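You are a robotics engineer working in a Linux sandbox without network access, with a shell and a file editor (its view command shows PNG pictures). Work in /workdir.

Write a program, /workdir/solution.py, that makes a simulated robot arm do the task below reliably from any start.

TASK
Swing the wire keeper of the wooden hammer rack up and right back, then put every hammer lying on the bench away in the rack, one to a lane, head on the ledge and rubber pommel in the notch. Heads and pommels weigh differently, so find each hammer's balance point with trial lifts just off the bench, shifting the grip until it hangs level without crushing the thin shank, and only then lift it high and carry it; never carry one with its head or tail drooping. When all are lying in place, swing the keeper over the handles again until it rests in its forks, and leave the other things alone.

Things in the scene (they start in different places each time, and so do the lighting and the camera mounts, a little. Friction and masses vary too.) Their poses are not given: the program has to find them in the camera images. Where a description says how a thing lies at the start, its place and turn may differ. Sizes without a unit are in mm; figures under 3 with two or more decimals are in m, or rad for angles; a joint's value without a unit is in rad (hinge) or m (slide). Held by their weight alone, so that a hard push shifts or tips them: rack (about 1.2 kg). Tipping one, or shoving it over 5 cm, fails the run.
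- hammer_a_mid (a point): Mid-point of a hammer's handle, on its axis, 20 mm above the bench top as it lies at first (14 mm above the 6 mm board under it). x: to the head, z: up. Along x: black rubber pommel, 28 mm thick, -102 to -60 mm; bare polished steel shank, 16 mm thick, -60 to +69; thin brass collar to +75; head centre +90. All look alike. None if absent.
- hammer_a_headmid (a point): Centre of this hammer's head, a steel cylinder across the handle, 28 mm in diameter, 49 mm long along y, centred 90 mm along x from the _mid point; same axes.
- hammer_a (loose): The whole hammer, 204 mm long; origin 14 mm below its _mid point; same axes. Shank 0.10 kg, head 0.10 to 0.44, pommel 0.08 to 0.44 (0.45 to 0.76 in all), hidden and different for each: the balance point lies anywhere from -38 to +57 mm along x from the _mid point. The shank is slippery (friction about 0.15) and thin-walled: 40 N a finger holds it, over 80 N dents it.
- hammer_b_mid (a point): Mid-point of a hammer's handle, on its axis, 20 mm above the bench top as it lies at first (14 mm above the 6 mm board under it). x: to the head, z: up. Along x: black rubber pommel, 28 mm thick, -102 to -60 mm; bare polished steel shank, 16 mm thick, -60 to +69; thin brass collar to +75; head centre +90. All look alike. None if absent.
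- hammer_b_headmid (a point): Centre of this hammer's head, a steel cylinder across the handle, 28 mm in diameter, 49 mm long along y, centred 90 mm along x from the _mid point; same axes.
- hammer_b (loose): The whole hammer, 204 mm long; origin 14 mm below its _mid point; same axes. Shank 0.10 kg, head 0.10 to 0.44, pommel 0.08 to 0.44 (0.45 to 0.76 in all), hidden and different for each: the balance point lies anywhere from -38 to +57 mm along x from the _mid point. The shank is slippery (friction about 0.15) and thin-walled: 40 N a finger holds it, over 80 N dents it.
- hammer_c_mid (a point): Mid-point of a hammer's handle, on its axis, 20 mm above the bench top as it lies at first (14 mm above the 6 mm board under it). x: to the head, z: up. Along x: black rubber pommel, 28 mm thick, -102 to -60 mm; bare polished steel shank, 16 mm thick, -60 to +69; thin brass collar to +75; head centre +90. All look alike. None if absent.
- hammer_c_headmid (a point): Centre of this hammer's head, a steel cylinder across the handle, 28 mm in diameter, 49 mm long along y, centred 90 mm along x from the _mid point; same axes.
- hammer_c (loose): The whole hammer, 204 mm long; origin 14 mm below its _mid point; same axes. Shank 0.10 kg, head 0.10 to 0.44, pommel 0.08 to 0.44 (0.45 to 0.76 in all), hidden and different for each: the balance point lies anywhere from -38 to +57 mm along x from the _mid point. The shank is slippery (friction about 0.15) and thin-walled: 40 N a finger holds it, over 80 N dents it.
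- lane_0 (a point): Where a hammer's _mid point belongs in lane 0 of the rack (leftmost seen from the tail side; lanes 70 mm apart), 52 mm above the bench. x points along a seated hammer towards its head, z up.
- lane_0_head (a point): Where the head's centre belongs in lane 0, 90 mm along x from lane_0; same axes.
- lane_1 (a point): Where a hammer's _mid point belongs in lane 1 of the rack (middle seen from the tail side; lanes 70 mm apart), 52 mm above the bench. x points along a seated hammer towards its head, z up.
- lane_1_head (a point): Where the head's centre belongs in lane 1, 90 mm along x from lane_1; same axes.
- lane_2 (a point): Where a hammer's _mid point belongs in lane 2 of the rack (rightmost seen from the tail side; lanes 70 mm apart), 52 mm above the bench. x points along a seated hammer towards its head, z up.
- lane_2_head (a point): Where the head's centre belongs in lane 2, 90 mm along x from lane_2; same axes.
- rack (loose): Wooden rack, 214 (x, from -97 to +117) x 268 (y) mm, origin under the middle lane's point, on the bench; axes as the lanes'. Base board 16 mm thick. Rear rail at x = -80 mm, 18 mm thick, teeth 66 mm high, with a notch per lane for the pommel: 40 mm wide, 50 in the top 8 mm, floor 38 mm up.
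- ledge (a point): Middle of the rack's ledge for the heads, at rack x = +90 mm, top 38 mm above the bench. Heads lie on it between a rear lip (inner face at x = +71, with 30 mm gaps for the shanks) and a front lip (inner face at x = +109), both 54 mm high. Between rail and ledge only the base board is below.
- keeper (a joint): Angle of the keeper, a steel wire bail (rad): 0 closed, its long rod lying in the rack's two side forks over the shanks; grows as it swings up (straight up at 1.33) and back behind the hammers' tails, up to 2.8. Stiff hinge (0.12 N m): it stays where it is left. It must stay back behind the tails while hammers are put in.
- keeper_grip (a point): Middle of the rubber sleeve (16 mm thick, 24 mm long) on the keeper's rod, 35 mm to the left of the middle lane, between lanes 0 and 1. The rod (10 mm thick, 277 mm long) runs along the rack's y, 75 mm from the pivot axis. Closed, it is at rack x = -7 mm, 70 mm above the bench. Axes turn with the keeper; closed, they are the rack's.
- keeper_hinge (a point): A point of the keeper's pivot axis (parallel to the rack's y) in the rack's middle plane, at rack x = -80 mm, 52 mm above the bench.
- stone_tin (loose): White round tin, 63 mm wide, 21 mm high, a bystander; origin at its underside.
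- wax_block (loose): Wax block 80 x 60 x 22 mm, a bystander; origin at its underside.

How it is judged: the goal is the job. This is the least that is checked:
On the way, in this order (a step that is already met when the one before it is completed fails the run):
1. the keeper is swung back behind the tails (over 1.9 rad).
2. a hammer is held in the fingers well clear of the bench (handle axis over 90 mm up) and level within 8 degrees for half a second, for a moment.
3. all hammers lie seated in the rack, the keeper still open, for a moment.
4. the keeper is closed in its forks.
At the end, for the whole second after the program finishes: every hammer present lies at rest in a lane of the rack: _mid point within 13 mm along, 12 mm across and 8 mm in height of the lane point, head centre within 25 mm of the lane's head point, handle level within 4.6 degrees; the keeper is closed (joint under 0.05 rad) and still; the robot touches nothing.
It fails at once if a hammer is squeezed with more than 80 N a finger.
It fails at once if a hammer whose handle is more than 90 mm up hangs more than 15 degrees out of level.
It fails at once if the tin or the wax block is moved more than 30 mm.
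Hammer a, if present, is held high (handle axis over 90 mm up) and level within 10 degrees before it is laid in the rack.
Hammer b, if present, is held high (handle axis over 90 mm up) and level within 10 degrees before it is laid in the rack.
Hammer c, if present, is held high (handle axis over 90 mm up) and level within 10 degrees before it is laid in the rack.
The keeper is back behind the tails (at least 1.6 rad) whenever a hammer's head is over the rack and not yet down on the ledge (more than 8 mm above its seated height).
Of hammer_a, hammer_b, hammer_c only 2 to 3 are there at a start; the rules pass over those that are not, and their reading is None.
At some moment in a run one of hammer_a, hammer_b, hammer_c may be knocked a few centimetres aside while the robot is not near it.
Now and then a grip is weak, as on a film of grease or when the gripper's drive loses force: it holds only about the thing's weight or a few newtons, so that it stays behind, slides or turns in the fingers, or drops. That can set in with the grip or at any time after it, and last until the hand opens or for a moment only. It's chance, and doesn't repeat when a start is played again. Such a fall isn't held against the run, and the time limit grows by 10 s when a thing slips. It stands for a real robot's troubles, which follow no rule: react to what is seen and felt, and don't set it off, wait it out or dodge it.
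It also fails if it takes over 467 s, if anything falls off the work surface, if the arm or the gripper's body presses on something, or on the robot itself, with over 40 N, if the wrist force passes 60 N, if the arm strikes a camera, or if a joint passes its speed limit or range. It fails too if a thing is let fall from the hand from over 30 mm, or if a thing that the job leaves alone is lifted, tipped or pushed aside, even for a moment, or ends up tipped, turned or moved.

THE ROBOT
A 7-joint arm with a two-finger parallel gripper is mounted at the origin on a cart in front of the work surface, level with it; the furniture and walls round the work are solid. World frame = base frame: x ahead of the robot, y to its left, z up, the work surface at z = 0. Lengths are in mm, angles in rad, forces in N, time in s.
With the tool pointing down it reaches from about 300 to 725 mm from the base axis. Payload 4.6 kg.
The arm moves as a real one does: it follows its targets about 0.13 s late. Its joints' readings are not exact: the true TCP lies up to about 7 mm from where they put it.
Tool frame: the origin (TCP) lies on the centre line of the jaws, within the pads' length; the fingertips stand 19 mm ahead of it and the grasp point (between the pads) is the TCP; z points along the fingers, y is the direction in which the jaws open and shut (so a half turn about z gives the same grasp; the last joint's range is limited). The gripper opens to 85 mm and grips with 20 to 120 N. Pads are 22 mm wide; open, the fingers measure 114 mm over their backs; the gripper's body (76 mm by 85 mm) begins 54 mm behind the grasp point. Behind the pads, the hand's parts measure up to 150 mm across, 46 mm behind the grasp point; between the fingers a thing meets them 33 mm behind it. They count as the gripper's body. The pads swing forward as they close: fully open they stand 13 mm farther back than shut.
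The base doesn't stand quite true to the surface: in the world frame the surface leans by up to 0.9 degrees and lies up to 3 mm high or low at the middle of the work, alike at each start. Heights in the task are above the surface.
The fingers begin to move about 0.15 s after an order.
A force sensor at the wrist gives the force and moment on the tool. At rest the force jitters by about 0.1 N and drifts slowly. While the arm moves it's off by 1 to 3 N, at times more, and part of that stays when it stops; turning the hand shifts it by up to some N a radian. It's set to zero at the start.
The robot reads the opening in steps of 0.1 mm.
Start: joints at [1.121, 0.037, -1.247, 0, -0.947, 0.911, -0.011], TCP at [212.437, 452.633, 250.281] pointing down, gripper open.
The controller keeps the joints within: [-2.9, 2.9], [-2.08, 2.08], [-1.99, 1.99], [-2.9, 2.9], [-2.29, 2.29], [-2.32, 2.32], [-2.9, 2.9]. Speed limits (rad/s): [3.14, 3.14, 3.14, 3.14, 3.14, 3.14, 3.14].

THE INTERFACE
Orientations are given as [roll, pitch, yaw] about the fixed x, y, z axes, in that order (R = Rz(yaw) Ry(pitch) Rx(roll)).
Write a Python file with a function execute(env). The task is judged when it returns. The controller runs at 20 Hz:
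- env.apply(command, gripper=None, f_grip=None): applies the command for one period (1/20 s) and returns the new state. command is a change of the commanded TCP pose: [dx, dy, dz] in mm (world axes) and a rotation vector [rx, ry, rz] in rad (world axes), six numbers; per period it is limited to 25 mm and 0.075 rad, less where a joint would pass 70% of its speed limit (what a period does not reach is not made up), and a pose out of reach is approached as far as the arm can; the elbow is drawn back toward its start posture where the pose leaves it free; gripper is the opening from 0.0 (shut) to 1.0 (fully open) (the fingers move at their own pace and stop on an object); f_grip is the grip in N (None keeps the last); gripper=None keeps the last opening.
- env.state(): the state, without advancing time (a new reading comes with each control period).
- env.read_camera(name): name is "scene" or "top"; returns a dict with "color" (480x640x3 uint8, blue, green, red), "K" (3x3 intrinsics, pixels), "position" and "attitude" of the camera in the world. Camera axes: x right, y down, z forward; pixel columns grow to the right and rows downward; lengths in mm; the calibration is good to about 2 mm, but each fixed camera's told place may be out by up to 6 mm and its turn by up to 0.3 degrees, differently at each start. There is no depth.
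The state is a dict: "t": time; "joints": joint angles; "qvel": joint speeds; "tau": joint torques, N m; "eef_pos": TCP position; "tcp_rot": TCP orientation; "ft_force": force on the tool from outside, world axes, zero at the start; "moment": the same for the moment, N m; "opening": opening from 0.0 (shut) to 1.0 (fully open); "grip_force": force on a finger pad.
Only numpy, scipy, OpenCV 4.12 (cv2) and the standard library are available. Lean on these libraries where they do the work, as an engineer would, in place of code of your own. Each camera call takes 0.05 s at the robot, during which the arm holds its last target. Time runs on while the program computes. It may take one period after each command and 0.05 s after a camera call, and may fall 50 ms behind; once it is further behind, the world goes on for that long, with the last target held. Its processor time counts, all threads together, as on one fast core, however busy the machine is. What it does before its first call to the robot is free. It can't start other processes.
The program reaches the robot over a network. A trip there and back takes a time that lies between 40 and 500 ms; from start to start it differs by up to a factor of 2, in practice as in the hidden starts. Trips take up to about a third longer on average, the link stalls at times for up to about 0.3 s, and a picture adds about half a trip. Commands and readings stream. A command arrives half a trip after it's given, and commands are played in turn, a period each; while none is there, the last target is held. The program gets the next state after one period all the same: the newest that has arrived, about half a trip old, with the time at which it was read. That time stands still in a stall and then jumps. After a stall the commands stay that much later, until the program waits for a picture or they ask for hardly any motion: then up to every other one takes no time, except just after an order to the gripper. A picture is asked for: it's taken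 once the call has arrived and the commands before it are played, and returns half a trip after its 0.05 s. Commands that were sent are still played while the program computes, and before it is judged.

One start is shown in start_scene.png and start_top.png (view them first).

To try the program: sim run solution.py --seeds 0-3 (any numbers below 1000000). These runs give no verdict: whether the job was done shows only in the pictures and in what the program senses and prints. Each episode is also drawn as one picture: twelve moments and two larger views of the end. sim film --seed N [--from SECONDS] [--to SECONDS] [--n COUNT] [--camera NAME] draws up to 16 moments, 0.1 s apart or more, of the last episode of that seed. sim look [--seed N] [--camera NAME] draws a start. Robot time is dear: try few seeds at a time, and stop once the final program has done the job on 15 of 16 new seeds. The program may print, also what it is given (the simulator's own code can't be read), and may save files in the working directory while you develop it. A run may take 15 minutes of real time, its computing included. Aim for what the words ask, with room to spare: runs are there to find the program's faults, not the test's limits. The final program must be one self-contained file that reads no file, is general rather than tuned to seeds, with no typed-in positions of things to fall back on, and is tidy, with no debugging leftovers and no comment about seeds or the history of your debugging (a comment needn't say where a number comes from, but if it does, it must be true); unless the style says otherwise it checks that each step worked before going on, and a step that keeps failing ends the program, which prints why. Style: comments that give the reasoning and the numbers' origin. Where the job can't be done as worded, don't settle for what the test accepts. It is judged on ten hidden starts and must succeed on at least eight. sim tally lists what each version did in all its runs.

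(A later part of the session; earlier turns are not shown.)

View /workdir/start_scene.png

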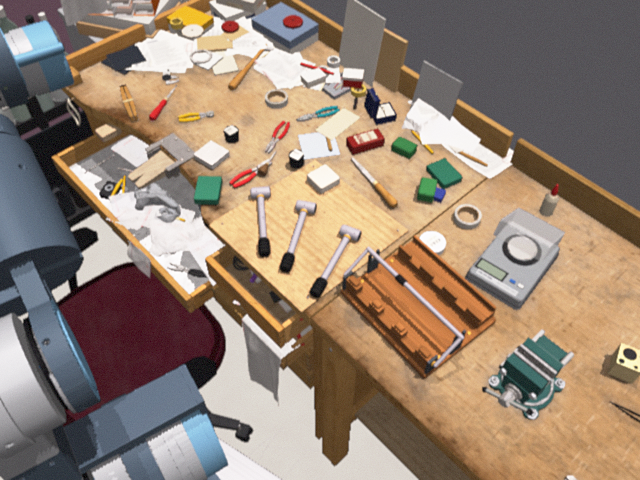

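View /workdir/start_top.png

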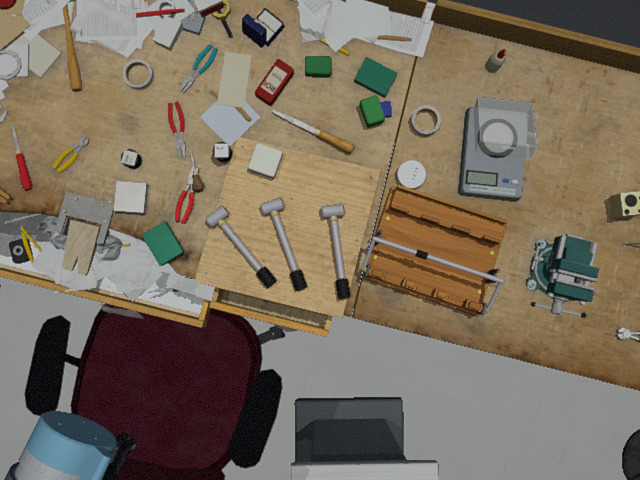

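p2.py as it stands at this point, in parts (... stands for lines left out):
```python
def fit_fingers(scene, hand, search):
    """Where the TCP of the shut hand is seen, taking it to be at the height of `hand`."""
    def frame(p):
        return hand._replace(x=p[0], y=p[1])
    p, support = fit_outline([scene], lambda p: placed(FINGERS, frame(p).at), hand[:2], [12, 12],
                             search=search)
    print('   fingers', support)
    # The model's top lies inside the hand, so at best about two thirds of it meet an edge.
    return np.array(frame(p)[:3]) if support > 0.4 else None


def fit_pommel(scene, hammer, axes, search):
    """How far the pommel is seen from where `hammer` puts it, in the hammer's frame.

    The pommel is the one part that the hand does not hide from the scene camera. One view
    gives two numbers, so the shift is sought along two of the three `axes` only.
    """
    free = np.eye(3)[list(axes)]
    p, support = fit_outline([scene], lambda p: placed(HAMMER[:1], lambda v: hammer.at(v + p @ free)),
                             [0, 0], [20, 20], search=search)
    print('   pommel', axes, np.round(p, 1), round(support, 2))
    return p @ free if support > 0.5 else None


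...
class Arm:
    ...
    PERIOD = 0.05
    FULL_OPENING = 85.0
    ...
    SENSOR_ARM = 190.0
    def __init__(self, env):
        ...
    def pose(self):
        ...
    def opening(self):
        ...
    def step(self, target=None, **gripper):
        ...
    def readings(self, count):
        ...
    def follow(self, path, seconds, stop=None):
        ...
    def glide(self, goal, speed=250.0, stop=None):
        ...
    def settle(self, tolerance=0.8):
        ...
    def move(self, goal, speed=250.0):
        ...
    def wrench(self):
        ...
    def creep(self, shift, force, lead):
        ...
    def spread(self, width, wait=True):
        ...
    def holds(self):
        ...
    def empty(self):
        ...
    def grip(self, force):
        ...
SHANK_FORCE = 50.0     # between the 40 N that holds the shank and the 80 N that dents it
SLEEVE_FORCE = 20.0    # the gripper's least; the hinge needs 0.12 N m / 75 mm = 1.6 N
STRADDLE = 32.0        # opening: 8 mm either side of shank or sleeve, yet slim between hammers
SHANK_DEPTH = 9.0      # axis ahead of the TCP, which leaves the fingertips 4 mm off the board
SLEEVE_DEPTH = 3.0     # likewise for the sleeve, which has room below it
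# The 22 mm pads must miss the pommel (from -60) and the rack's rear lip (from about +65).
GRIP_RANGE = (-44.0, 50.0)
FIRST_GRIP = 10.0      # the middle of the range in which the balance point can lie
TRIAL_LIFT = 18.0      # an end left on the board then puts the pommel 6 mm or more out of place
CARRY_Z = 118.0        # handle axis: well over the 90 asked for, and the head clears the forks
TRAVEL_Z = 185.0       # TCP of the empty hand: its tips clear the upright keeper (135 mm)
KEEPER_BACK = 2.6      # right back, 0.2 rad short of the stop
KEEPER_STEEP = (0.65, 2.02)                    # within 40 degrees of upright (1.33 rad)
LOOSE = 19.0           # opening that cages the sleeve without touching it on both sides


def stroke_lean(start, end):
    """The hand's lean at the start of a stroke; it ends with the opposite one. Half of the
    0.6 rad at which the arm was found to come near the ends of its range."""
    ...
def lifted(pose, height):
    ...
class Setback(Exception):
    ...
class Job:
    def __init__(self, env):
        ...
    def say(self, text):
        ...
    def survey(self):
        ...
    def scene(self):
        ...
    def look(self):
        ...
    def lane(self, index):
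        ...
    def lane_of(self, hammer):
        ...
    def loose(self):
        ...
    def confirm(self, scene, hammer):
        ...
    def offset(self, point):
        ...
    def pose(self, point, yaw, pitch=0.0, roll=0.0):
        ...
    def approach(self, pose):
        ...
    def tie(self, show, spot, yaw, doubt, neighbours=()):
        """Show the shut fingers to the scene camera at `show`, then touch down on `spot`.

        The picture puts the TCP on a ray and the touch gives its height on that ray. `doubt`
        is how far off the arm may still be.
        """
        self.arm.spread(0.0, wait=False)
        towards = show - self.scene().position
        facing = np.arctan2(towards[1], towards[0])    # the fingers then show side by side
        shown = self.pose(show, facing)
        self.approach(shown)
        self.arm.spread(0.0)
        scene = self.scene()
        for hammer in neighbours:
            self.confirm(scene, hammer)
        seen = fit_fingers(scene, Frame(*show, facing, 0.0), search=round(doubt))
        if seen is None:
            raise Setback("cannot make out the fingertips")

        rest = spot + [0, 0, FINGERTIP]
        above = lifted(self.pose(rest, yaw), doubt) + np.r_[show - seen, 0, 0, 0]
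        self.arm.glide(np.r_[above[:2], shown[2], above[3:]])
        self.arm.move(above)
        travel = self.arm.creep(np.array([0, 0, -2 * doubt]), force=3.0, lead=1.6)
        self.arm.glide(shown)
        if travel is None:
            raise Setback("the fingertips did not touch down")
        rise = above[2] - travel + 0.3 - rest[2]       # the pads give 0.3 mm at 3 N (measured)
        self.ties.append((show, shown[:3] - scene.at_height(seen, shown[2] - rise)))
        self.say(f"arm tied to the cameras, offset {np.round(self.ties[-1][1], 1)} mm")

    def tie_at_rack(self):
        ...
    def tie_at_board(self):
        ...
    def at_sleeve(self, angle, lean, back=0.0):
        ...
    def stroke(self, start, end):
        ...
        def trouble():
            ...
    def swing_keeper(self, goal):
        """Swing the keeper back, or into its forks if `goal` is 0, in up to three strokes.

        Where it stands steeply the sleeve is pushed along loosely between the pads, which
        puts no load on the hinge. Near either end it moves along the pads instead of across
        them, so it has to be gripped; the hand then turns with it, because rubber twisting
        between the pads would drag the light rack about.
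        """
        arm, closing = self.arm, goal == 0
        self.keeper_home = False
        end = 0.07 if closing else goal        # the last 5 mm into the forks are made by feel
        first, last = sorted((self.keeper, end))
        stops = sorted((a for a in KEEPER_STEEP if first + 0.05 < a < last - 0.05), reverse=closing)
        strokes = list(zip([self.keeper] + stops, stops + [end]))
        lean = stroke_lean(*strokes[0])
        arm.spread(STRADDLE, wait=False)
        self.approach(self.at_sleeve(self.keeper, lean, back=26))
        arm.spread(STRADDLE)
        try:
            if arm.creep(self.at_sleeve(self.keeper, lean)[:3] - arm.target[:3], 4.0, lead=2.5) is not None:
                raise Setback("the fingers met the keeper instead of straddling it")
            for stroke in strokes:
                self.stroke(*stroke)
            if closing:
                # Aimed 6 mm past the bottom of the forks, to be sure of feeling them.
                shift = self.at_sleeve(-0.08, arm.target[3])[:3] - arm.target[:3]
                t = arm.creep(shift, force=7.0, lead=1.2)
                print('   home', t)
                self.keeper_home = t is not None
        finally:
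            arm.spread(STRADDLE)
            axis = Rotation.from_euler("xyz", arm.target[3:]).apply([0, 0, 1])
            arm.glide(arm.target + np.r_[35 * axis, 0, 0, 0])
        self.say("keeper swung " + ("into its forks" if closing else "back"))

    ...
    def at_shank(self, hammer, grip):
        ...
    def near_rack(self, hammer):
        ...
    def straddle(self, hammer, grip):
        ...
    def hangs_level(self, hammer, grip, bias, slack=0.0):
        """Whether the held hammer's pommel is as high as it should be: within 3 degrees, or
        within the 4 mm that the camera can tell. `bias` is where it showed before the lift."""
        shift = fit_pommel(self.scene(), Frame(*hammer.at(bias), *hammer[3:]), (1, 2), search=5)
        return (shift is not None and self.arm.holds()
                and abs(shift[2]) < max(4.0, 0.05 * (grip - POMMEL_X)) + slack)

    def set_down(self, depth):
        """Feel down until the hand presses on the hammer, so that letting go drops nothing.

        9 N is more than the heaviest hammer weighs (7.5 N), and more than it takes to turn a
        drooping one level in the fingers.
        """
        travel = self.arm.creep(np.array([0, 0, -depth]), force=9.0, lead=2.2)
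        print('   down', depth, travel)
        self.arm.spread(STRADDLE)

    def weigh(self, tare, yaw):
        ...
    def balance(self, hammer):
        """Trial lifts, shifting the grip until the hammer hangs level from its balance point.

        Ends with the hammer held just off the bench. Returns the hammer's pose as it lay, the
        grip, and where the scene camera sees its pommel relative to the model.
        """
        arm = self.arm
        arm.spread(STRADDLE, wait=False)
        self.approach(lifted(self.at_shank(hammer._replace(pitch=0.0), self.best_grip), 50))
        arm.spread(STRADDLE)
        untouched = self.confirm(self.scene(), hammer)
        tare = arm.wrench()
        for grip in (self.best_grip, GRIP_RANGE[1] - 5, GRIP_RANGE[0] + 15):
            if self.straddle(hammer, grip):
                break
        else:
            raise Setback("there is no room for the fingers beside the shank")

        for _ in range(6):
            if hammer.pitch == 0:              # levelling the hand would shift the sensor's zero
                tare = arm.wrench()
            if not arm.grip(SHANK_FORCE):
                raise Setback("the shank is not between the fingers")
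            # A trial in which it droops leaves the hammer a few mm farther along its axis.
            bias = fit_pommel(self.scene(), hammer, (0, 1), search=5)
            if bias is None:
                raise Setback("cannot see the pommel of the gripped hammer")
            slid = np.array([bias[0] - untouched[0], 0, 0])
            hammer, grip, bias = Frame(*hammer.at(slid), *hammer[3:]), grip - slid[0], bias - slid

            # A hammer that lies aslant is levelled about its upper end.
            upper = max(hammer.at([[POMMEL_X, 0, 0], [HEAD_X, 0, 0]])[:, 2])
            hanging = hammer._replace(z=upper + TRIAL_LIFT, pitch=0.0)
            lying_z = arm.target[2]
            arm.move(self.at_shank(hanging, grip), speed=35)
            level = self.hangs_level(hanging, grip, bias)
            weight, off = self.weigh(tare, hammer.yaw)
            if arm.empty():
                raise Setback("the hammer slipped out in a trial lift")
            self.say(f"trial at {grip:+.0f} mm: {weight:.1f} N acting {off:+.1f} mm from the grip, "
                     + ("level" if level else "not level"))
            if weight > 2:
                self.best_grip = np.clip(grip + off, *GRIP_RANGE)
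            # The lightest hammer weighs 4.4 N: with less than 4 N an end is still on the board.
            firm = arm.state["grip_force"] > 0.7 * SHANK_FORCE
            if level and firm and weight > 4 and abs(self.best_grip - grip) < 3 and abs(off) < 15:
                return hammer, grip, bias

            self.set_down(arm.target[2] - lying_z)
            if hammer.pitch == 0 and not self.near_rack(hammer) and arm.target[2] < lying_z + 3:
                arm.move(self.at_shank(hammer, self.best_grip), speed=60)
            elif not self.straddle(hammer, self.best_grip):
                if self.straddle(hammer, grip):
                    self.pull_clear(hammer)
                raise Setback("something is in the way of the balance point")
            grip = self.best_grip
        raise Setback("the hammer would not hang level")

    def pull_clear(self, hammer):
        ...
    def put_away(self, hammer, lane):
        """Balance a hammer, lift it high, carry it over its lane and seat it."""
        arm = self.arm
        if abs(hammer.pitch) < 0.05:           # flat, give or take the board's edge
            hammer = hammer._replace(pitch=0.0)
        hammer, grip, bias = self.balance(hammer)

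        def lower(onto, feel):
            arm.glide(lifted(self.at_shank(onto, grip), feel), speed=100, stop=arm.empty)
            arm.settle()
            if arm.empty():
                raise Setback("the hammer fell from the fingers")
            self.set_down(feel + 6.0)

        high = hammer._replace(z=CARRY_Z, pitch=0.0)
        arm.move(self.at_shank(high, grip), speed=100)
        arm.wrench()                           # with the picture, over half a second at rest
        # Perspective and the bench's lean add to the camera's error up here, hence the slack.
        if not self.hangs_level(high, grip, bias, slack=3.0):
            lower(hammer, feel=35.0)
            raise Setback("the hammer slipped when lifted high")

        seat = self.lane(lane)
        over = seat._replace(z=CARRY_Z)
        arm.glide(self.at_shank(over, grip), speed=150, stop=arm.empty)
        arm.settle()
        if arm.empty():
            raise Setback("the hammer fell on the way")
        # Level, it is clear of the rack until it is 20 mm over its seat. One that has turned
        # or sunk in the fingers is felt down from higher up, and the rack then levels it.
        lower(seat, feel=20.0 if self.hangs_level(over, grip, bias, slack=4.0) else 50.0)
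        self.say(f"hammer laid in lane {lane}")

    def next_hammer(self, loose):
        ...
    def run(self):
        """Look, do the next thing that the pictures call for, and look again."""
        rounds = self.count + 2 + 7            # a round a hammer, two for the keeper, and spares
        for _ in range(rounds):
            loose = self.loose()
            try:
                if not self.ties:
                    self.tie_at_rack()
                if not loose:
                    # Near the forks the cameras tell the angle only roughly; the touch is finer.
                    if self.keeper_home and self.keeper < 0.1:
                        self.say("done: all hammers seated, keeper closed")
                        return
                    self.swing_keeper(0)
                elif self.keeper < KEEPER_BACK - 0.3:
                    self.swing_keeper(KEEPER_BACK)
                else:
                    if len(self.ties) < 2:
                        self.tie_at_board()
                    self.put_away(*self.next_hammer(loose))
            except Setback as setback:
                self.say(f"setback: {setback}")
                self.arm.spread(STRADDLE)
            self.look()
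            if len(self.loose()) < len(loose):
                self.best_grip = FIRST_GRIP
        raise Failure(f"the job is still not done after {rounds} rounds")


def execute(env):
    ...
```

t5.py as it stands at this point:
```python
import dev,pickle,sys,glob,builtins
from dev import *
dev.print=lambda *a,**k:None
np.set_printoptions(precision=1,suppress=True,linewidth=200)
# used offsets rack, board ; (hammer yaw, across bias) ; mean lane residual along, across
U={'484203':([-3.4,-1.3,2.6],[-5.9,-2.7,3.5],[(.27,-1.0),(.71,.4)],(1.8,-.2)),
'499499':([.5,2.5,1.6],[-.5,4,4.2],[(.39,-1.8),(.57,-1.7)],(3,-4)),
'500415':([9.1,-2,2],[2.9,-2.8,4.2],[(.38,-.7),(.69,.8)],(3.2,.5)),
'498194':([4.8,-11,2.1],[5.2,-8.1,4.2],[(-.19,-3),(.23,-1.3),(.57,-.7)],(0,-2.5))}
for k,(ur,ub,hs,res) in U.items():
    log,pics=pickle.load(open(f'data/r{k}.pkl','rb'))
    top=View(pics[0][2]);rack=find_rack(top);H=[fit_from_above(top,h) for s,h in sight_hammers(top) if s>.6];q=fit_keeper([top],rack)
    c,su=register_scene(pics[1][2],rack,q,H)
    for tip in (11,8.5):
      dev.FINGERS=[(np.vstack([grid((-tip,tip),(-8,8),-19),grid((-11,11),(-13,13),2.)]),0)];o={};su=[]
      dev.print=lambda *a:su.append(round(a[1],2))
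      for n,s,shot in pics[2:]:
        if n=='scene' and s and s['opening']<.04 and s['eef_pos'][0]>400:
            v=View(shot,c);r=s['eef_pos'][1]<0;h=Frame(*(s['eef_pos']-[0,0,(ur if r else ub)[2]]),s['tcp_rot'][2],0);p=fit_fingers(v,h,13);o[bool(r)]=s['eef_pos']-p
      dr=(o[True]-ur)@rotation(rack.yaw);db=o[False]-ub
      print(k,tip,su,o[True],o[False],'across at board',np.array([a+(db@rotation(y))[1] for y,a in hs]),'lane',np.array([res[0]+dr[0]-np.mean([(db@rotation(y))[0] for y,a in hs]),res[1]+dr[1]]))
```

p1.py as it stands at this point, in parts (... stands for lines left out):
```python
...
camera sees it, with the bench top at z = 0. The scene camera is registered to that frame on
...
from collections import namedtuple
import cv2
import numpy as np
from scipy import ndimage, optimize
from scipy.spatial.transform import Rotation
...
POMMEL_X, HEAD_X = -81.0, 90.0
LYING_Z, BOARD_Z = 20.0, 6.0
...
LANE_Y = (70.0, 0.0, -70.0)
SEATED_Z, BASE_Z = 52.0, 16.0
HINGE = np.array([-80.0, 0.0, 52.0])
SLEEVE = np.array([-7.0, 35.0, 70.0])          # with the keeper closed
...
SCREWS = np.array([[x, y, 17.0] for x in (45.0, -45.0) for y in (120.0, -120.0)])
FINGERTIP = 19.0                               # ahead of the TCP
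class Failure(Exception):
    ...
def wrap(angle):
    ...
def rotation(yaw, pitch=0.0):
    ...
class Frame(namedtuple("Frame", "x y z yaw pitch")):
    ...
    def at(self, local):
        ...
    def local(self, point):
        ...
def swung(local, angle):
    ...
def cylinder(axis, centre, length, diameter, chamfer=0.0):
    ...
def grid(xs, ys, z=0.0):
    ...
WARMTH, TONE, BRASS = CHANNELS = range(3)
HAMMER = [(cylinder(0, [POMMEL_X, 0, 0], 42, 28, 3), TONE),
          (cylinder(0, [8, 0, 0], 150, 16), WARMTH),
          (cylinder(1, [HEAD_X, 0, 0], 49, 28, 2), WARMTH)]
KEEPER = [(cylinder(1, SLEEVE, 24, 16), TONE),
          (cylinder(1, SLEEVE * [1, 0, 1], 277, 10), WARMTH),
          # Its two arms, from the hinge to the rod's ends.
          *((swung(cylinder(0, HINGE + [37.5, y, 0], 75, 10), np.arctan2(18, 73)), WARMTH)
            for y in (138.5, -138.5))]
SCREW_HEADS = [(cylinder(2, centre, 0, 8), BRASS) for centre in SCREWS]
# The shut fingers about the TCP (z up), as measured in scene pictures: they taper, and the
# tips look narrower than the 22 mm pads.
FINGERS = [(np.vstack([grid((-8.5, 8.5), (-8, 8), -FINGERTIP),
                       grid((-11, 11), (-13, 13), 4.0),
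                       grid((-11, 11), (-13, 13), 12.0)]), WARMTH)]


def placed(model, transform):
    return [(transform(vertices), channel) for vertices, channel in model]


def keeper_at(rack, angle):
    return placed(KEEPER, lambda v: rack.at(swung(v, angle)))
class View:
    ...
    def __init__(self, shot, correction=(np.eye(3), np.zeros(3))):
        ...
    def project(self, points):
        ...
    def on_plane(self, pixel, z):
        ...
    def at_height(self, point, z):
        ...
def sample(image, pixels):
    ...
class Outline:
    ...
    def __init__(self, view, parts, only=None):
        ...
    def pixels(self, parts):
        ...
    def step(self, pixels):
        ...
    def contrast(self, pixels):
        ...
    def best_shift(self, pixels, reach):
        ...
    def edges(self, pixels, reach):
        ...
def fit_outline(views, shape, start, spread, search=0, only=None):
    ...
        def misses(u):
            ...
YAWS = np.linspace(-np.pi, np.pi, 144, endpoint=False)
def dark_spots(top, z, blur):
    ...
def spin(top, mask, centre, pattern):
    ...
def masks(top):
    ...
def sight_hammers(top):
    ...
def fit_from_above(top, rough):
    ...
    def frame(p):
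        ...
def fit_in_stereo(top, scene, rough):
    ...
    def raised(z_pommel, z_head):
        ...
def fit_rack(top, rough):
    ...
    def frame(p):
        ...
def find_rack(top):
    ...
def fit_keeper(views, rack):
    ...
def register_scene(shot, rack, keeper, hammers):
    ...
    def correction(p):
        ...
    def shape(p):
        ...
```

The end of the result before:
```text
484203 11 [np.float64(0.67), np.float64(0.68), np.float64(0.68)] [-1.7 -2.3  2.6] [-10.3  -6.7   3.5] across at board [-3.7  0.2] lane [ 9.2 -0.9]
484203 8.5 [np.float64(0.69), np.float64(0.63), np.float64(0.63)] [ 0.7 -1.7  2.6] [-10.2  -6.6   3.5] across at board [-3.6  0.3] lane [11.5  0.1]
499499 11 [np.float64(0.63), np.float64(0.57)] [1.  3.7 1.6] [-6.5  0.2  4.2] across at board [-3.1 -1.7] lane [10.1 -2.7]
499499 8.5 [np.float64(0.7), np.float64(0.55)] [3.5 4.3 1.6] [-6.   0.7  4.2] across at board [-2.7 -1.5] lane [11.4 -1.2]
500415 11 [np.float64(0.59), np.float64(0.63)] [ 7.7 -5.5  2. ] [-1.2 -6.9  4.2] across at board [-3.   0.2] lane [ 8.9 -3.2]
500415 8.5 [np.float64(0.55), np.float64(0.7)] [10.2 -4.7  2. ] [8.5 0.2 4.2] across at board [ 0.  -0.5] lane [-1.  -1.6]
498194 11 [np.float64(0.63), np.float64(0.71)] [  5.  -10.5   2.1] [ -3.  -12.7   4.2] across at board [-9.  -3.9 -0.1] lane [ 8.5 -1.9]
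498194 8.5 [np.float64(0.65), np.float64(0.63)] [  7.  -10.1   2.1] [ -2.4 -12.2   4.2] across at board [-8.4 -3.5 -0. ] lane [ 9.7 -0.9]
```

```bash
cd /workdir; sed -i 's/p, support = fit_outline(\[scene\], lambda p: placed(FINGERS, frame(p).at), hand\[:2\], \[12, 12\],/&/; s/^                             search=search)$/                             search=search, only=[0])/' p2.py; grep -n "only=\[0\]" p2.py; cat p1.py p2.py hook.py > dev.py
sed -i 's/grid((-11,11),(-13,13),2.)\]),0)\]/grid((-11,11),(-13,13),2.),grid((-11,11),(-13,13),20.)]),0),(np.vstack([grid((-11,11),(-30,30),z) for z in (16,50)]),0)]/; s/for tip in (11,8.5)/for tip in (11,9.5,8.5)/; s/round(a\[1\],2)/round(float(a[1]),2)/' t5.py; python3 t5.py
```

```text
8:                             search=search, only=[0])
484203 11 [1.0, 0.88, 0.88] [-1.1 -2.5  2.6] [-4.3 -2.   3.5] across at board [-0.7 -0.1] lane [ 2.6 -1. ]
484203 9.5 [0.94, 0.88, 0.88] [ 0.2 -2.2  2.6] [-3.1 -1.1  3.5] across at board [-0.2 -0.3] lane [ 2.3 -0.5]
484203 8.5 [1.0, 0.94, 0.94] [ 1.6 -1.9  2.6] [-2.4 -0.7  3.5] across at board [ 0.  -0.3] lane [ 2.9 -0. ]
499499 11 [1.0, 0.94] [1.6 3.7 1.6] [1.5 5.8 4.2] across at board [-0.8 -1.2] lane [ 1.  -2.4]
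499499 9.5 [1.0, 0.94] [2.6 4.  1.6] [2.1 6.2 4.2] across at board [-0.8 -1.2] lane [ 1.1 -1.8]
499499 8.5 [0.94, 1.0] [3.9 4.2 1.6] [3.4 7.2 4.2] across at board [-0.3 -1.1] lane [ 0.5 -1.1]
500415 11 [0.88, 0.88] [ 8.4 -5.1  2. ] [ 7.6 -0.5  4.2] across at board [-0.4 -0.5] lane [-1.4 -2.7]
500415 9.5 [0.75, 0.88] [10.2 -4.6  2. ] [9.2 0.6 4.2] across at board [ 0.1 -0.6] lane [-1.8 -1.4]
500415 8.5 [0.88, 0.88] [10.6 -4.4  2. ] [9.9 0.7 4.2] across at board [-0.  -0.9] lane [-2.2 -1. ]
498194 11 [1.0, 0.88] [  5.1 -10.3   2.1] [ 4.2 -8.6  4.2] across at board [-3.7 -1.5 -0.6] lane [ 1.1 -1.7]
498194 9.5 [0.94, 0.88] [ 6.4 -9.9  2.1] [ 5.7 -7.6  4.2] across at board [-2.4 -0.9 -0.5] lane [ 0.5 -1. ]
498194 8.5 [0.94, 0.94] [ 7.7 -9.6  2.1] [ 6.5 -7.2  4.2] across at board [-1.9 -0.7 -0.6] lane [ 0.9 -0.3]
```

```bash
cd /workdir; python3 - <<'E'
def sub(s,a,b):
    assert s.count(a)==1,a
    return s.replace(a,b)
s=open('p1.py').read()
a=s.index("# The shut fingers about");b=s.index("def placed")
s=s[:a]+'''# The shut fingers about the TCP (z up), sized from scene pictures: they taper, and the tips
# look narrower than the 22 mm pads. The second part is the linkage that hides their roots.
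FINGERS = [(np.vstack([grid((-8.5, 8.5), (-8, 8), -FINGERTIP),
                       grid((-11, 11), (-13, 13), 2.0), grid((-11, 11), (-13, 13), 20.0)]), WARMTH),
           (np.vstack([grid((-11, 11), (-30, 30), z) for z in (16.0, 50.0)]), WARMTH)]


'''+s[b:]
open('p1.py','w').write(s)
s=open('p2.py').read()
s=sub(s,'''    # The model's top lies inside the hand, so at best about two thirds of it meet an edge.
''','')
s=sub(s,"if support > 0.4 else None","if support > 0.6 else None")
s=sub(s,'"""Swing the keeper back, or into its forks if `goal` is 0, in up to three strokes.','"""Swing the keeper to an angle, in up to three strokes.')
s=sub(s,'''        arm, closing = self.arm, goal == 0
''','''        arm = self.arm
''')
s=sub(s,'''        end = 0.07 if closing else goal        # the last 5 mm into the forks are made by feel
        first, last = sorted((self.keeper, end))
        stops = sorted((a for a in KEEPER_STEEP if first + 0.05 < a < last - 0.05), reverse=closing)
        strokes = list(zip([self.keeper] + stops, stops + [end]))
''','''        first, last = sorted((self.keeper, goal))
        stops = sorted((a for a in KEEPER_STEEP if first + 0.05 < a < last - 0.05),
                       reverse=bool(goal < self.keeper))
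        strokes = list(zip([self.keeper] + stops, stops + [goal]))
''')
a=s.index("            if closing:\n");b=s.index("        finally:")
s=s[:a]+s[b:]
s=sub(s,'''        self.say("keeper swung " + ("into its forks" if closing else "back"))
''','''        self.keeper = goal
        self.say(f"keeper swung to {goal:.2f} rad")

    def close_keeper(self):
        """Swing the keeper to just over its forks and press it home with the shut fingertips.

        Gripped, the friction of the pads would mask the feel of the forks.
        """
        if self.keeper > KEEPER_AJAR + 0.1:
            self.swing_keeper(KEEPER_AJAR)

        def on_sleeve(angle):
            return self.pose(self.rack.at(swung(SLEEVE, angle) + [0, 0, 8 + FINGERTIP]), self.rack.yaw)

        # From 7 mm over the sleeve to 6 mm past the bottom of the forks.
        start, end = on_sleeve(self.keeper + 0.1), on_sleeve(-0.08)
        self.approach(lifted(start, 20))
        self.arm.spread(0.0)
        self.arm.move(start, speed=40)
        touched = self.arm.creep(end[:3] - start[:3], force=10.0, lead=1.6) is not None
        print('   home', self.arm.pose()[2] - on_sleeve(0.0)[2])
        # Closed means under 0.05 rad, which is 3.7 mm at the sleeve.
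        self.keeper_home = touched and self.arm.pose()[2] - on_sleeve(0.0)[2] < 2.5
        if not self.keeper_home:
            raise Setback("the keeper did not come to rest in its forks")
        self.say("keeper pressed into its forks")
''')
s=sub(s,"KEEPER_STEEP = (","KEEPER_AJAR = 0.15     # 11 mm over the bottom of the forks\nKEEPER_STEEP = (")
s=sub(s,'''                    # Near the forks the cameras tell the angle only roughly; the touch is finer.
                    if self.keeper_home and self.keeper < 0.1:''','''                    if self.keeper_home and self.keeper < 0.06:    # by touch and by sight''')
s=sub(s,"self.swing_keeper(0)","self.close_keeper()")
s=sub(s,'''                self.arm.spread(STRADDLE)
            self.look()''','''                if self.arm.holds():
                    self.arm.spread(STRADDLE)
            self.look()''') if 0 else s
s=sub(s,'''        shift = fit_pommel(self.scene(), Frame(*hammer.at(bias), *hammer[3:]), (1, 2), search=5)
''','''        scene = self.scene()
        shift = fit_pommel(scene, Frame(*hammer.at(bias), *hammer[3:]), (1, 2), search=5)
        if slack: fit_pommel(scene, hammer, (0, 1), search=5)
''')
open('p2.py','w').write(s)
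E
cat p1.py p2.py hook.py > dev.py; time sim run dev.py --seeds 5-8 > log2.txt; grep -v "load\|down 1" log2.txt
```

```text
seed 5: ran (334.33 s, 2.59 s of it while the program computed)
  peaks (forces smoothed over 0.04 s; joint_speed as a share of its limit): {'wrist_N': 32.21, 'joint_speed': 0.42}
  printed:
       0.0 s  3 hammers, keeper at 0.27 rad
       fingers 0.875
      17.2 s  arm tied to the cameras, offset [ 5.2 -2.7  1.5] mm
       stroke 0.27 [0.2 0.4 0.1] [ 3.2 -3.1  4.4] 15.0 [-0.27 -0.03 -1.63 -0.01 -0.85  0.51 -1.54]
       stroke 0.65 [-0.2 -0.2 -0.2] [-2.5  0.7 -0.8] 19.1 [-0.26 -0.45 -1.96 -0.01 -1.1   0.22 -1.53]
       stroke 2.02 [ 1.3 -0.6 -3.7] [-11.7   5.1   5.3] 15.0 [-0.26 -0.4  -1.98 -0.01 -1.3  -0.03 -1.52]
      48.4 s  keeper swung to 2.60 rad
       rack moved [-1.3  0.2  0. ] 0.002 False [1.0, 1.0, 1.0]
       stereo 0.96
       stereo 0.98
       stereo 0.98
       hammer in rack [-11.4 356.3  20.1] 0.536 0.003 None
       hammer in rack [-30.2 420.6  20.2] 0.921 0.004 None
       hammer in rack [-21.6 270.1  19.8] 0.322 0.0 None
       keeper 2.597
       pommel (0, 1) [-0.1 -0. ] 1.0
       pommel (0, 1) [0.8 0.2] 0.95
       fingers 0.9333333333333333
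      68.6 s  arm tied to the cameras, offset [3.3 0.2 4. ] mm
       pommel (0, 1) [0.8 0.2] 1.0
       pommel (0, 1) [ 0.8 -1.9] 1.0
       pommel (1, 2) [ 2.4 15.7] 0.9
      86.8 s  trial at +10 mm: 6.4 N acting +20.0 mm from the grip, not level
       pommel (0, 1) [-0.8 -0.8] 1.0
       pommel (1, 2) [0.1 0.3] 1.0
     100.8 s  trial at +31 mm: 6.2 N acting +3.4 mm from the grip, level
       pommel (0, 1) [ 0.2 -0.9] 1.0
       pommel (1, 2) [-0.2  0.4] 1.0
     114.4 s  trial at +35 mm: 6.3 N acting +1.5 mm from the grip, level
       pommel (1, 2) [0.7 3.1] 0.86
       pommel (0, 1) [2.7 1. ] 0.86
       pommel (1, 2) [1.4 1.1] 1.0
       pommel (0, 1) [1.4 0.8] 1.0
       down 26.0 19.846366168600063
     130.7 s  hammer laid in lane 2
       rack moved [0. 0. 0.] 0.0 False [1.0, 1.0, 1.0]
       stereo 0.96
       stereo 0.98
       stereo 0.95
       hammer in rack [-11.3 356.3  20. ] 0.536 0.003 None
       hammer in rack [-30.1 420.6  20. ] 0.921 0.003 None
       hammer in rack [  1.8 -70.4  50.8] -0.004 -0.02 2
       keeper 2.597
       pommel (0, 1) [1.1 0.1] 0.9
       pommel (0, 1) [ 1.  -0.3] 0.95
       pommel (1, 2) [ -1.8 -10.2] 0.92
     157.2 s  trial at +10 mm: 5.6 N acting -38.2 mm from the grip, not level
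       pommel (0, 1) [ 1.5 -0.7] 1.0
       pommel (1, 2) [0.5 0.1] 0.85
     171.5 s  trial at -29 mm: 6.0 N acting +1.8 mm from the grip, level
       pommel (1, 2) [0.7 2.1] 0.95
       pommel (0, 1) [2.6 0.6] 0.95
       pommel (1, 2) [1.3 1.6] 1.0
       pommel (0, 1) [1.9 1.1] 1.0
       down 26.0 20.230142814598167
     188.3 s  hammer laid in lane 1
       rack moved [ 0. -0.  0.] -0.0 False [1.0, 1.0, 1.0]
       stereo 0.99
       stereo 0.94
       stereo 0.95
       hammer in rack [-30.1 420.6  20.2] 0.921 0.005 None
       hammer in rack [ 1.9 -0.1 51.2] -0.005 -0.017 1
       hammer in rack [  1.8 -70.3  50.8] -0.004 -0.02 2
       keeper 2.597
       pommel (0, 1) [0.8 0.4] 1.0
       pommel (0, 1) [ 1.1 -0.5] 1.0
       pommel (1, 2) [0.6 1. ] 0.97
     214.4 s  trial at +10 mm: 6.3 N acting +20.7 mm from the grip, level
       pommel (0, 1) [ 1.  -0.2] 1.0
       pommel (1, 2) [  0.  -21.5] 1.0
     227.7 s  setback: the hammer slipped out in a trial lift
       rack moved [-0.  0.  0.] 0.0 False [1.0, 1.0, 1.0, 0.32]
       stereo 0.98
       stereo 0.94
       stereo 0.95
       hammer in rack [-31.1 418.4  20.2] 0.921 0.006 None
       hammer in rack [ 1.9 -0.1 51.2] -0.005 -0.017 1
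       hammer in rack [  1.8 -70.4  50.9] -0.004 -0.02 2
       keeper 2.597
       pommel (0, 1) [0.7 0.4] 1.0
       pommel (0, 1) [ 0.9 -0.3] 1.0
       pommel (1, 2) [ 0.4 -0.1] 1.0
     253.8 s  trial at +30 mm: 6.4 N acting +0.3 mm from the grip, level
       pommel (1, 2) [0.4 2.4] 1.0
       pommel (0, 1) [2.7 0. ] 1.0
       pommel (1, 2) [0.3 1.5] 0.89
       pommel (0, 1) [1.4 0.5] 0.89
       down 26.0 19.8192365588084
     270.7 s  hammer laid in lane 0
       rack moved [-0. -0.  0.] -0.0 False [1.0, 1.0, 1.0]
       stereo 0.95
       stereo 0.94
       stereo 0.95
       hammer in rack [ 0.7 69.  52.2] -0.002 -0.015 0
       hammer in rack [ 1.9 -0.1 51.2] -0.004 -0.017 1
       hammer in rack [  1.8 -70.3  50.9] -0.004 -0.02 2
       keeper 2.597
       stroke 2.6 [ 0.1 -0.2 -0.2] [  8.6  -0.4 -10.3] 15.0 [-0.28  0.28 -1.28  0.01 -1.03  0.84 -1.55]
       stroke 2.02 [-0.  -0.1 -0.1] [ 0.7 -0.3  0.4] 19.1 [-0.28  0.57 -0.96  0.01 -0.82  1.1  -1.55]
       stroke 0.65 [-3.7  1.4 -5.5] [-5.4  4.1 -5.6] 15.0 [-0.28  0.59 -1.    0.   -0.75  1.06 -1.55]
     310.1 s  keeper swung to 0.15 rad
       home -1.3363864095955762
     326.1 s  keeper pressed into its forks
       rack moved [ 0. -0.  0.] 0.0 False [0.86, 0.86, 0.86]
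       stereo 0.92
       stereo 0.91
       stereo 0.92
       hammer in rack [ 0.6 69.  52.4] -0.003 -0.015 0
       hammer in rack [ 1.9 -0.  51.3] -0.005 -0.017 1
       hammer in rack [  1.8 -70.3  50.9] -0.004 -0.02 2
       keeper 0.009
     330.5 s  done: all hammers seated, keeper closed
    data/r474561.pkl
seed 6: ran (273.39 s, 1.8 s of it while the program computed)
  peaks (forces smoothed over 0.04 s; joint_speed as a share of its limit): {'wrist_N': 33.21, 'joint_speed': 0.41}
  printed:
       0.0 s  2 hammers, keeper at 0.12 rad
       fingers 1.0
      16.8 s  arm tied to the cameras, offset [4.9 2.2 1.7] mm
       stroke 0.12 [ 0.5  2.1 -0.2] [-0.9 -1.3 -0.8] 15.0 [-0.28 -0.14 -1.74  0.03 -0.86  0.43 -1.69]
       stroke 0.65 [ 2.8 -0.5  0.9] [ 0.7 -0.2  0.2] 19.1 [-0.32 -0.46 -1.97  0.05 -1.14  0.21 -1.73]
       stroke 2.02 [ 1.3 -0.6 -4. ] [-9.5  2.   5. ] 15.1 [-0.34 -0.41 -1.98  0.05 -1.34 -0.05 -1.75]
      49.2 s  keeper swung to 2.60 rad
       rack moved [ 0.8 -0.   0. ] -0.0 False [1.0, 0.97]
       stereo 0.99
       stereo 0.98
       hammer in rack [ -6.3 402.3  20.4] 0.807 -0.004 None
       hammer in rack [ 60.8 297.4  19.4] 0.396 -0.004 None
       keeper 2.571
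       pommel (0, 1) [0.8 0.1] 1.0
       pommel (0, 1) [ 0.4 -0.5] 1.0
       fingers 1.0
      69.0 s  arm tied to the cameras, offset [2.6 3.8 4.5] mm
       pommel (0, 1) [0.6 0.1] 1.0
       pommel (0, 1) [0.6 0.1] 1.0
       pommel (1, 2) [ -1.8 -10.4] 1.0
      86.4 s  trial at +10 mm: 6.1 N acting -30.7 mm from the grip, not level
       pommel (0, 1) [ 1.6 -0.5] 1.0
       pommel (1, 2) [-0.  -0.3] 1.0
     100.4 s  trial at -22 mm: 6.7 N acting -8.3 mm from the grip, level
       pommel (0, 1) [ 0.6 -0.4] 1.0
       pommel (1, 2) [-0.1  0. ] 1.0
     113.4 s  trial at -30 mm: 6.8 N acting -1.1 mm from the grip, level
       pommel (1, 2) [-1.   3.3] 1.0
       pommel (0, 1) [ 3.  -0.6] 1.0
       pommel (1, 2) [-0.   5.9] 1.0
       pommel (0, 1) [3.5 1.2] 1.0
       down 26.0 21.071151641951253
     129.4 s  hammer laid in lane 1
       rack moved [-0. -0.  0.] -0.0 False [1.0, 0.99]
       stereo 0.98
       stereo 0.99
       hammer in rack [ 2.2  0.9 51.1] 0.004 -0.011 1
       hammer in rack [ -6.3 402.3  20.4] 0.807 -0.004 None
       keeper 2.571
       pommel (0, 1) [ 0.7 -0.1] 1.0
       pommel (0, 1) [0.6 0.2] 1.0
       pommel (1, 2) [-0.3 -1.6] 1.0
     154.5 s  trial at +10 mm: 6.6 N acting +5.2 mm from the grip, level
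       pommel (0, 1) [ 1. -0.] 1.0
       pommel (1, 2) [-0.2  0.5] 1.0
     167.4 s  trial at +15 mm: 6.8 N acting -0.3 mm from the grip, level
       pommel (1, 2) [0. 0.] 0.0
       pommel (0, 1) [0. 0.] 0.0
     170.8 s  setback: the hammer fell from the fingers
       rack moved [-0.  0.  0.] -0.0 False [1.0, 1.0]
       stereo 0.99
       stereo 0.98
       hammer in rack [ -5.8 399.   20.4] 0.757 -0.004 None
       hammer in rack [ 2.2  0.9 51. ] 0.004 -0.012 1
       keeper 2.57
       pommel (0, 1) [ 0.7 -0.1] 1.0
       pommel (0, 1) [0.6 0.1] 1.0
       pommel (1, 2) [-0.2  0.3] 1.0
     195.5 s  trial at +15 mm: 6.6 N acting -0.4 mm from the grip, level
       pommel (1, 2) [-0.8  2.7] 0.98
       pommel (0, 1) [ 2.9 -0.5] 0.98
       pommel (1, 2) [-1.6  5.7] 1.0
       pommel (0, 1) [3.7 0.4] 1.0
       down 26.0 19.331809878463986
     211.2 s  hammer laid in lane 0
       rack moved [ 0. -0.  0.] 0.0 False [1.0, 1.0]
       stereo 0.98
       stereo 0.98
       hammer in rack [ 2.5 70.4 51.2] -0.0 -0.012 0
       hammer in rack [ 2.2  0.9 51. ] 0.004 -0.011 1
       keeper 2.571
       stroke 2.57 [-8.3  1.3  1.5] [-1.8  5.7 -4.2] 15.0 [-0.25  0.25 -1.31 -0.02 -1.03  0.83 -1.66]
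       stroke 2.02 [-0.2 -0.  -0. ] [-2.6  0.5 -0.3] 19.1 [-0.23  0.56 -0.97 -0.02 -0.83  1.08 -1.65]
       stroke 0.65 [-5.1  1.4 -5.3] [-8.7  3.6 -5.9] 15.0 [-0.23  0.57 -1.02 -0.02 -0.76  1.04 -1.64]
     250.0 s  keeper swung to 0.15 rad
       home -1.3830719174788442
     265.5 s  keeper pressed into its forks
       rack moved [1. 0. 0.] -0.002 False [0.86, 0.86]
       stereo 0.95
       stereo 0.95
       hammer in rack [ 2.6 70.5 51.2] -0.001 -0.011 0
       hammer in rack [ 2.1  1.  51. ] 0.003 -0.012 1
       keeper 0.013
     269.8 s  done: all hammers seated, keeper closed
    data/r482333.pkl
seed 7: ran (263.66 s, 1.6 s of it while the program computed)
  peaks (forces smoothed over 0.04 s; joint_speed as a share of its limit): {'wrist_N': 32.28, 'joint_speed': 0.42}
  printed:
       0.0 s  2 hammers, keeper at 0.36 rad
       fingers 0.875
      17.7 s  arm tied to the cameras, offset [ 1.5 -2.   1.7] mm
       stroke 0.36 [0.3 0.  0.8] [ 2.5 -2.2  3.2] 15.0 [-0.3   0.03 -1.56  0.02 -0.84  0.57 -1.69]
       stroke 0.65 [ 0.1 -0.1  0. ] [-0.5  0.3  1.3] 19.1 [-0.37 -0.44 -1.96  0.05 -1.09  0.24 -1.75]
       stroke 2.02 [ 1.2 -0.6 -3.7] [-9.7  1.9  5.9] 15.1 [-0.38 -0.4  -1.98  0.06 -1.28  0.   -1.77]
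      48.4 s  keeper swung to 2.60 rad
       rack moved [-0.4  0.2  0. ] 0.001 False [1.0, 1.0, 0.32]
       stereo 0.98
       stereo 0.95
       hammer in rack [-12.  361.8  20.2] 0.659 -0.0 None
       hammer in rack [-29.  233.4  19.2] 0.218 -0.013 None
       keeper 2.589
       pommel (0, 1) [1.1 0.2] 0.9
       pommel (0, 1) [ 0.3 -0. ] 1.0
       fingers 0.9333333333333333
      68.4 s  arm tied to the cameras, offset [0.9 0.3 3.4] mm
       pommel (0, 1) [0.5 0.2] 1.0
       pommel (0, 1) [ 0.6 -1.2] 1.0
       pommel (1, 2) [ 0.7 17.3] 0.93
      86.5 s  trial at +10 mm: 6.0 N acting +26.1 mm from the grip, not level
       pommel (0, 1) [-1.2 -1.4] 1.0
       pommel (1, 2) [0.1 1.6] 0.98
     100.3 s  trial at +38 mm: 6.2 N acting +4.2 mm from the grip, level
       pommel (0, 1) [ 0.8 -1.5] 0.98
       pommel (1, 2) [0.5 0.4] 0.98
     113.6 s  trial at +41 mm: 6.2 N acting +0.0 mm from the grip, level
       pommel (1, 2) [0.8 3.5] 1.0
       pommel (0, 1) [2.6 0.6] 1.0
       pommel (1, 2) [0.5 3.1] 1.0
       pommel (0, 1) [ 2.2 -0.1] 1.0
       down 26.0 20.485745361250736
     129.5 s  hammer laid in lane 1
       rack moved [-0. -0.  0.] -0.0 False [1.0, 1.0, 0.32]
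       stereo 0.98
       stereo 0.95
       hammer in rack [-12.  361.8  20.1] 0.659 -0.0 None
       hammer in rack [ 1.2 -0.6 50.7] 0.005 -0.018 1
       keeper 2.588
       pommel (0, 1) [1.3 0.4] 1.0
       pommel (0, 1) [1.5 0.4] 1.0
       pommel (1, 2) [ -1.2 -11. ] 1.0
     155.4 s  trial at +10 mm: 5.3 N acting -35.8 mm from the grip, not level
       pommel (0, 1) [ 1.7 -0.3] 0.97
       pommel (1, 2) [ 0.4 -0.9] 1.0
     169.4 s  trial at -26 mm: 5.7 N acting -6.3 mm from the grip, level
       pommel (0, 1) [ 0.9 -0.2] 1.0
       pommel (1, 2) [0.2 0.3] 1.0
     183.1 s  trial at -32 mm: 5.8 N acting +0.9 mm from the grip, level
       pommel (1, 2) [0.1 1.4] 0.98
       pommel (0, 1) [2.5 0.1] 0.98
       pommel (1, 2) [0.6 1.7] 0.93
       pommel (0, 1) [2.3 1. ] 0.93
       down 26.0 20.330168607129615
     199.5 s  hammer laid in lane 0
       rack moved [0. 0. 0.] 0.0 False [1.0, 1.0, 0.32]
       stereo 0.96
       stereo 0.95
       hammer in rack [ 1.7 70.  51.6] 0.003 -0.015 0
       hammer in rack [ 1.3 -0.7 50.7] 0.004 -0.018 1
       keeper 2.588
       stroke 2.59 [-2.3  1.3 -0.5] [  6.1  -2.6 -14.4] 15.0 [-0.28  0.28 -1.28 -0.03 -1.01  0.85 -1.67]
       stroke 2.02 [ 0.1 -0.  -0.1] [-0.6  0.2 -1. ] 19.1 [-0.27  0.58 -0.95 -0.03 -0.81  1.11 -1.66]
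       stroke 0.65 [-4.7  1.7 -5.4] [-6.6  4.3 -6.3] 15.0 [-0.27  0.6  -0.99 -0.02 -0.74  1.06 -1.65]
     239.7 s  keeper swung to 0.15 rad
       home -1.4307143833259488
     255.7 s  keeper pressed into its forks
       rack moved [ 0.2 -0.2  0. ] 0.001 False [0.85, 0.84]
       stereo 0.92
       stereo 0.92
       hammer in rack [ 1.2 -0.6 50.7] 0.003 -0.019 1
       hammer in rack [ 1.8 70.1 51.7] 0.002 -0.016 0
       keeper 0.014
     260.0 s  done: all hammers seated, keeper closed
    data/r499544.pkl
seed 8: ran (229.79 s, 1.53 s of it while the program computed)
  peaks (forces smoothed over 0.04 s; joint_speed as a share of its limit): {'wrist_N': 28.84, 'joint_speed': 0.45}
  printed:
       0.0 s  2 hammers, keeper at 0.41 rad
       fingers 1.0
      16.2 s  arm tied to the cameras, offset [5.5 1.3 2.5] mm
       stroke 0.41 [-1.4  0.2  0.1] [ 0.9 -0.8  0.3] 15.0 [-0.24  0.18 -1.4   0.   -0.79  0.65 -1.6 ]
       stroke 0.65 [ 0.1  0.1 -0. ] [0.  0.3 0.6] 19.1 [-0.25 -0.34 -1.9   0.01 -0.94  0.34 -1.62]
       stroke 2.02 [ 0.6  0.  -2.9] [-10.1   3.4   5.3] 15.0 [-0.25 -0.35 -1.96  0.01 -1.05  0.19 -1.62]
      44.7 s  keeper swung to 2.60 rad
       rack moved [-0.7  0.2  0. ] 0.001 False [1.0, 1.0]
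       stereo 0.97
       stereo 0.97
       hammer in rack [-70.1 470.6  17.5] 0.78 0.029 None
       hammer in rack [-52.  277.4  19.9] 0.333 -0.003 None
       keeper 2.583
       pommel (0, 1) [0.1 0.5] 1.0
       pommel (0, 1) [ 0.1 -0.2] 1.0
       fingers 1.0
      61.8 s  arm tied to the cameras, offset [2.8 3.4 4.3] mm
       pommel (0, 1) [-0.1  0.7] 1.0
       pommel (0, 1) [0.2 0.2] 1.0
       pommel (1, 2) [ 0.2 15.8] 0.98
      78.8 s  trial at +10 mm: 6.5 N acting +23.4 mm from the grip, not level
       pommel (0, 1) [-1.4  0.1] 1.0
       pommel (1, 2) [0.  0.4] 1.0
      91.2 s  trial at +34 mm: 6.3 N acting +3.7 mm from the grip, level
       pommel (0, 1) [-0.1 -0.1] 1.0
       pommel (1, 2) [-0.   0.1] 1.0
     103.5 s  trial at +38 mm: 6.2 N acting +0.4 mm from the grip, level
       pommel (1, 2) [-1.5  3.2] 0.93
       pommel (0, 1) [ 2.2 -0.5] 0.95
       pommel (1, 2) [-0.6  2.3] 1.0
       pommel (0, 1) [1.3 0. ] 1.0
       down 26.0 20.006386507607097
     118.7 s  hammer laid in lane 1
       rack moved [0. 0. 0.] 0.0 False [1.0, 1.0]
       stereo 0.97
       stereo 0.96
       hammer in rack [-70.  470.6  17.3] 0.78 0.03 None
       hammer in rack [ 1.2 -0.  50.7] -0.0 -0.013 1
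       keeper 2.584
       pommel (0, 1) [2.9 1. ] 1.0
       pommel (0, 1) [3.1 1.2] 1.0
       pommel (1, 2) [-0.1  0.3] 0.95
     143.2 s  trial at +10 mm: 5.5 N acting +5.2 mm from the grip, level
       pommel (0, 1) [2.8 1.1] 1.0
       pommel (1, 2) [-0.1  0.2] 1.0
     155.3 s  trial at +15 mm: 5.4 N acting +0.2 mm from the grip, level
       pommel (1, 2) [-1.4  3.5] 0.95
       pommel (0, 1) [5.9 0.1] 0.92
       pommel (1, 2) [-0.5  1.6] 0.82
       pommel (0, 1) [3.9 1.3] 0.84
       down 26.0 20.219717943005442
     170.9 s  hammer laid in lane 0
       rack moved [-0. -0.  0.] -0.0 False [1.0, 1.0]
       stereo 0.98
       stereo 0.96
       hammer in rack [ 1.2 69.7 51.2] 0.0 -0.007 0
       hammer in rack [ 1.2 -0.  50.7] -0.001 -0.013 1
       keeper 2.584
       stroke 2.58 [-3.6  0.8  2.1] [  5.   -2.9 -11.8] 15.0 [-0.23  0.38 -1.17 -0.01 -0.92  0.95 -1.6 ]
       stroke 2.02 [0.2 0.1 0.1] [-0.   0.5  0.6] 19.1 [-0.23  0.71 -0.79 -0.01 -0.71  1.23 -1.59]
       stroke 0.65 [-2.9  0.5 -4.1] [-7.5  4.  -6.5] 15.0 [-0.23  0.74 -0.81 -0.   -0.67  1.17 -1.59]
     207.0 s  keeper swung to 0.15 rad
       home -1.4314326068029715
     222.1 s  keeper pressed into its forks
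       rack moved [ 0.6 -0.   0. ] -0.002 False [0.86, 0.85]
       stereo 0.93
       stereo 0.95
       hammer in rack [ 1.   0.  50.8] -0.0 -0.012 1
       hammer in rack [ 1.1 69.8 51.1] 0.0 -0.007 0
       keeper -0.001
     226.3 s  done: all hammers seated, keeper closed
    data/r473507.pkl
seed 5 drawn, picture: /workdir/pics/film_19_5.png
seed 6 drawn, picture: /workdir/pics/film_19_6.png
seed 7 drawn, picture: /workdir/pics/film_19_7.png
seed 8 drawn, picture: /workdir/pics/film_19_8.png
4 run

real	6m2.972s
user	0m0.034s
sys	0m0.004s
```

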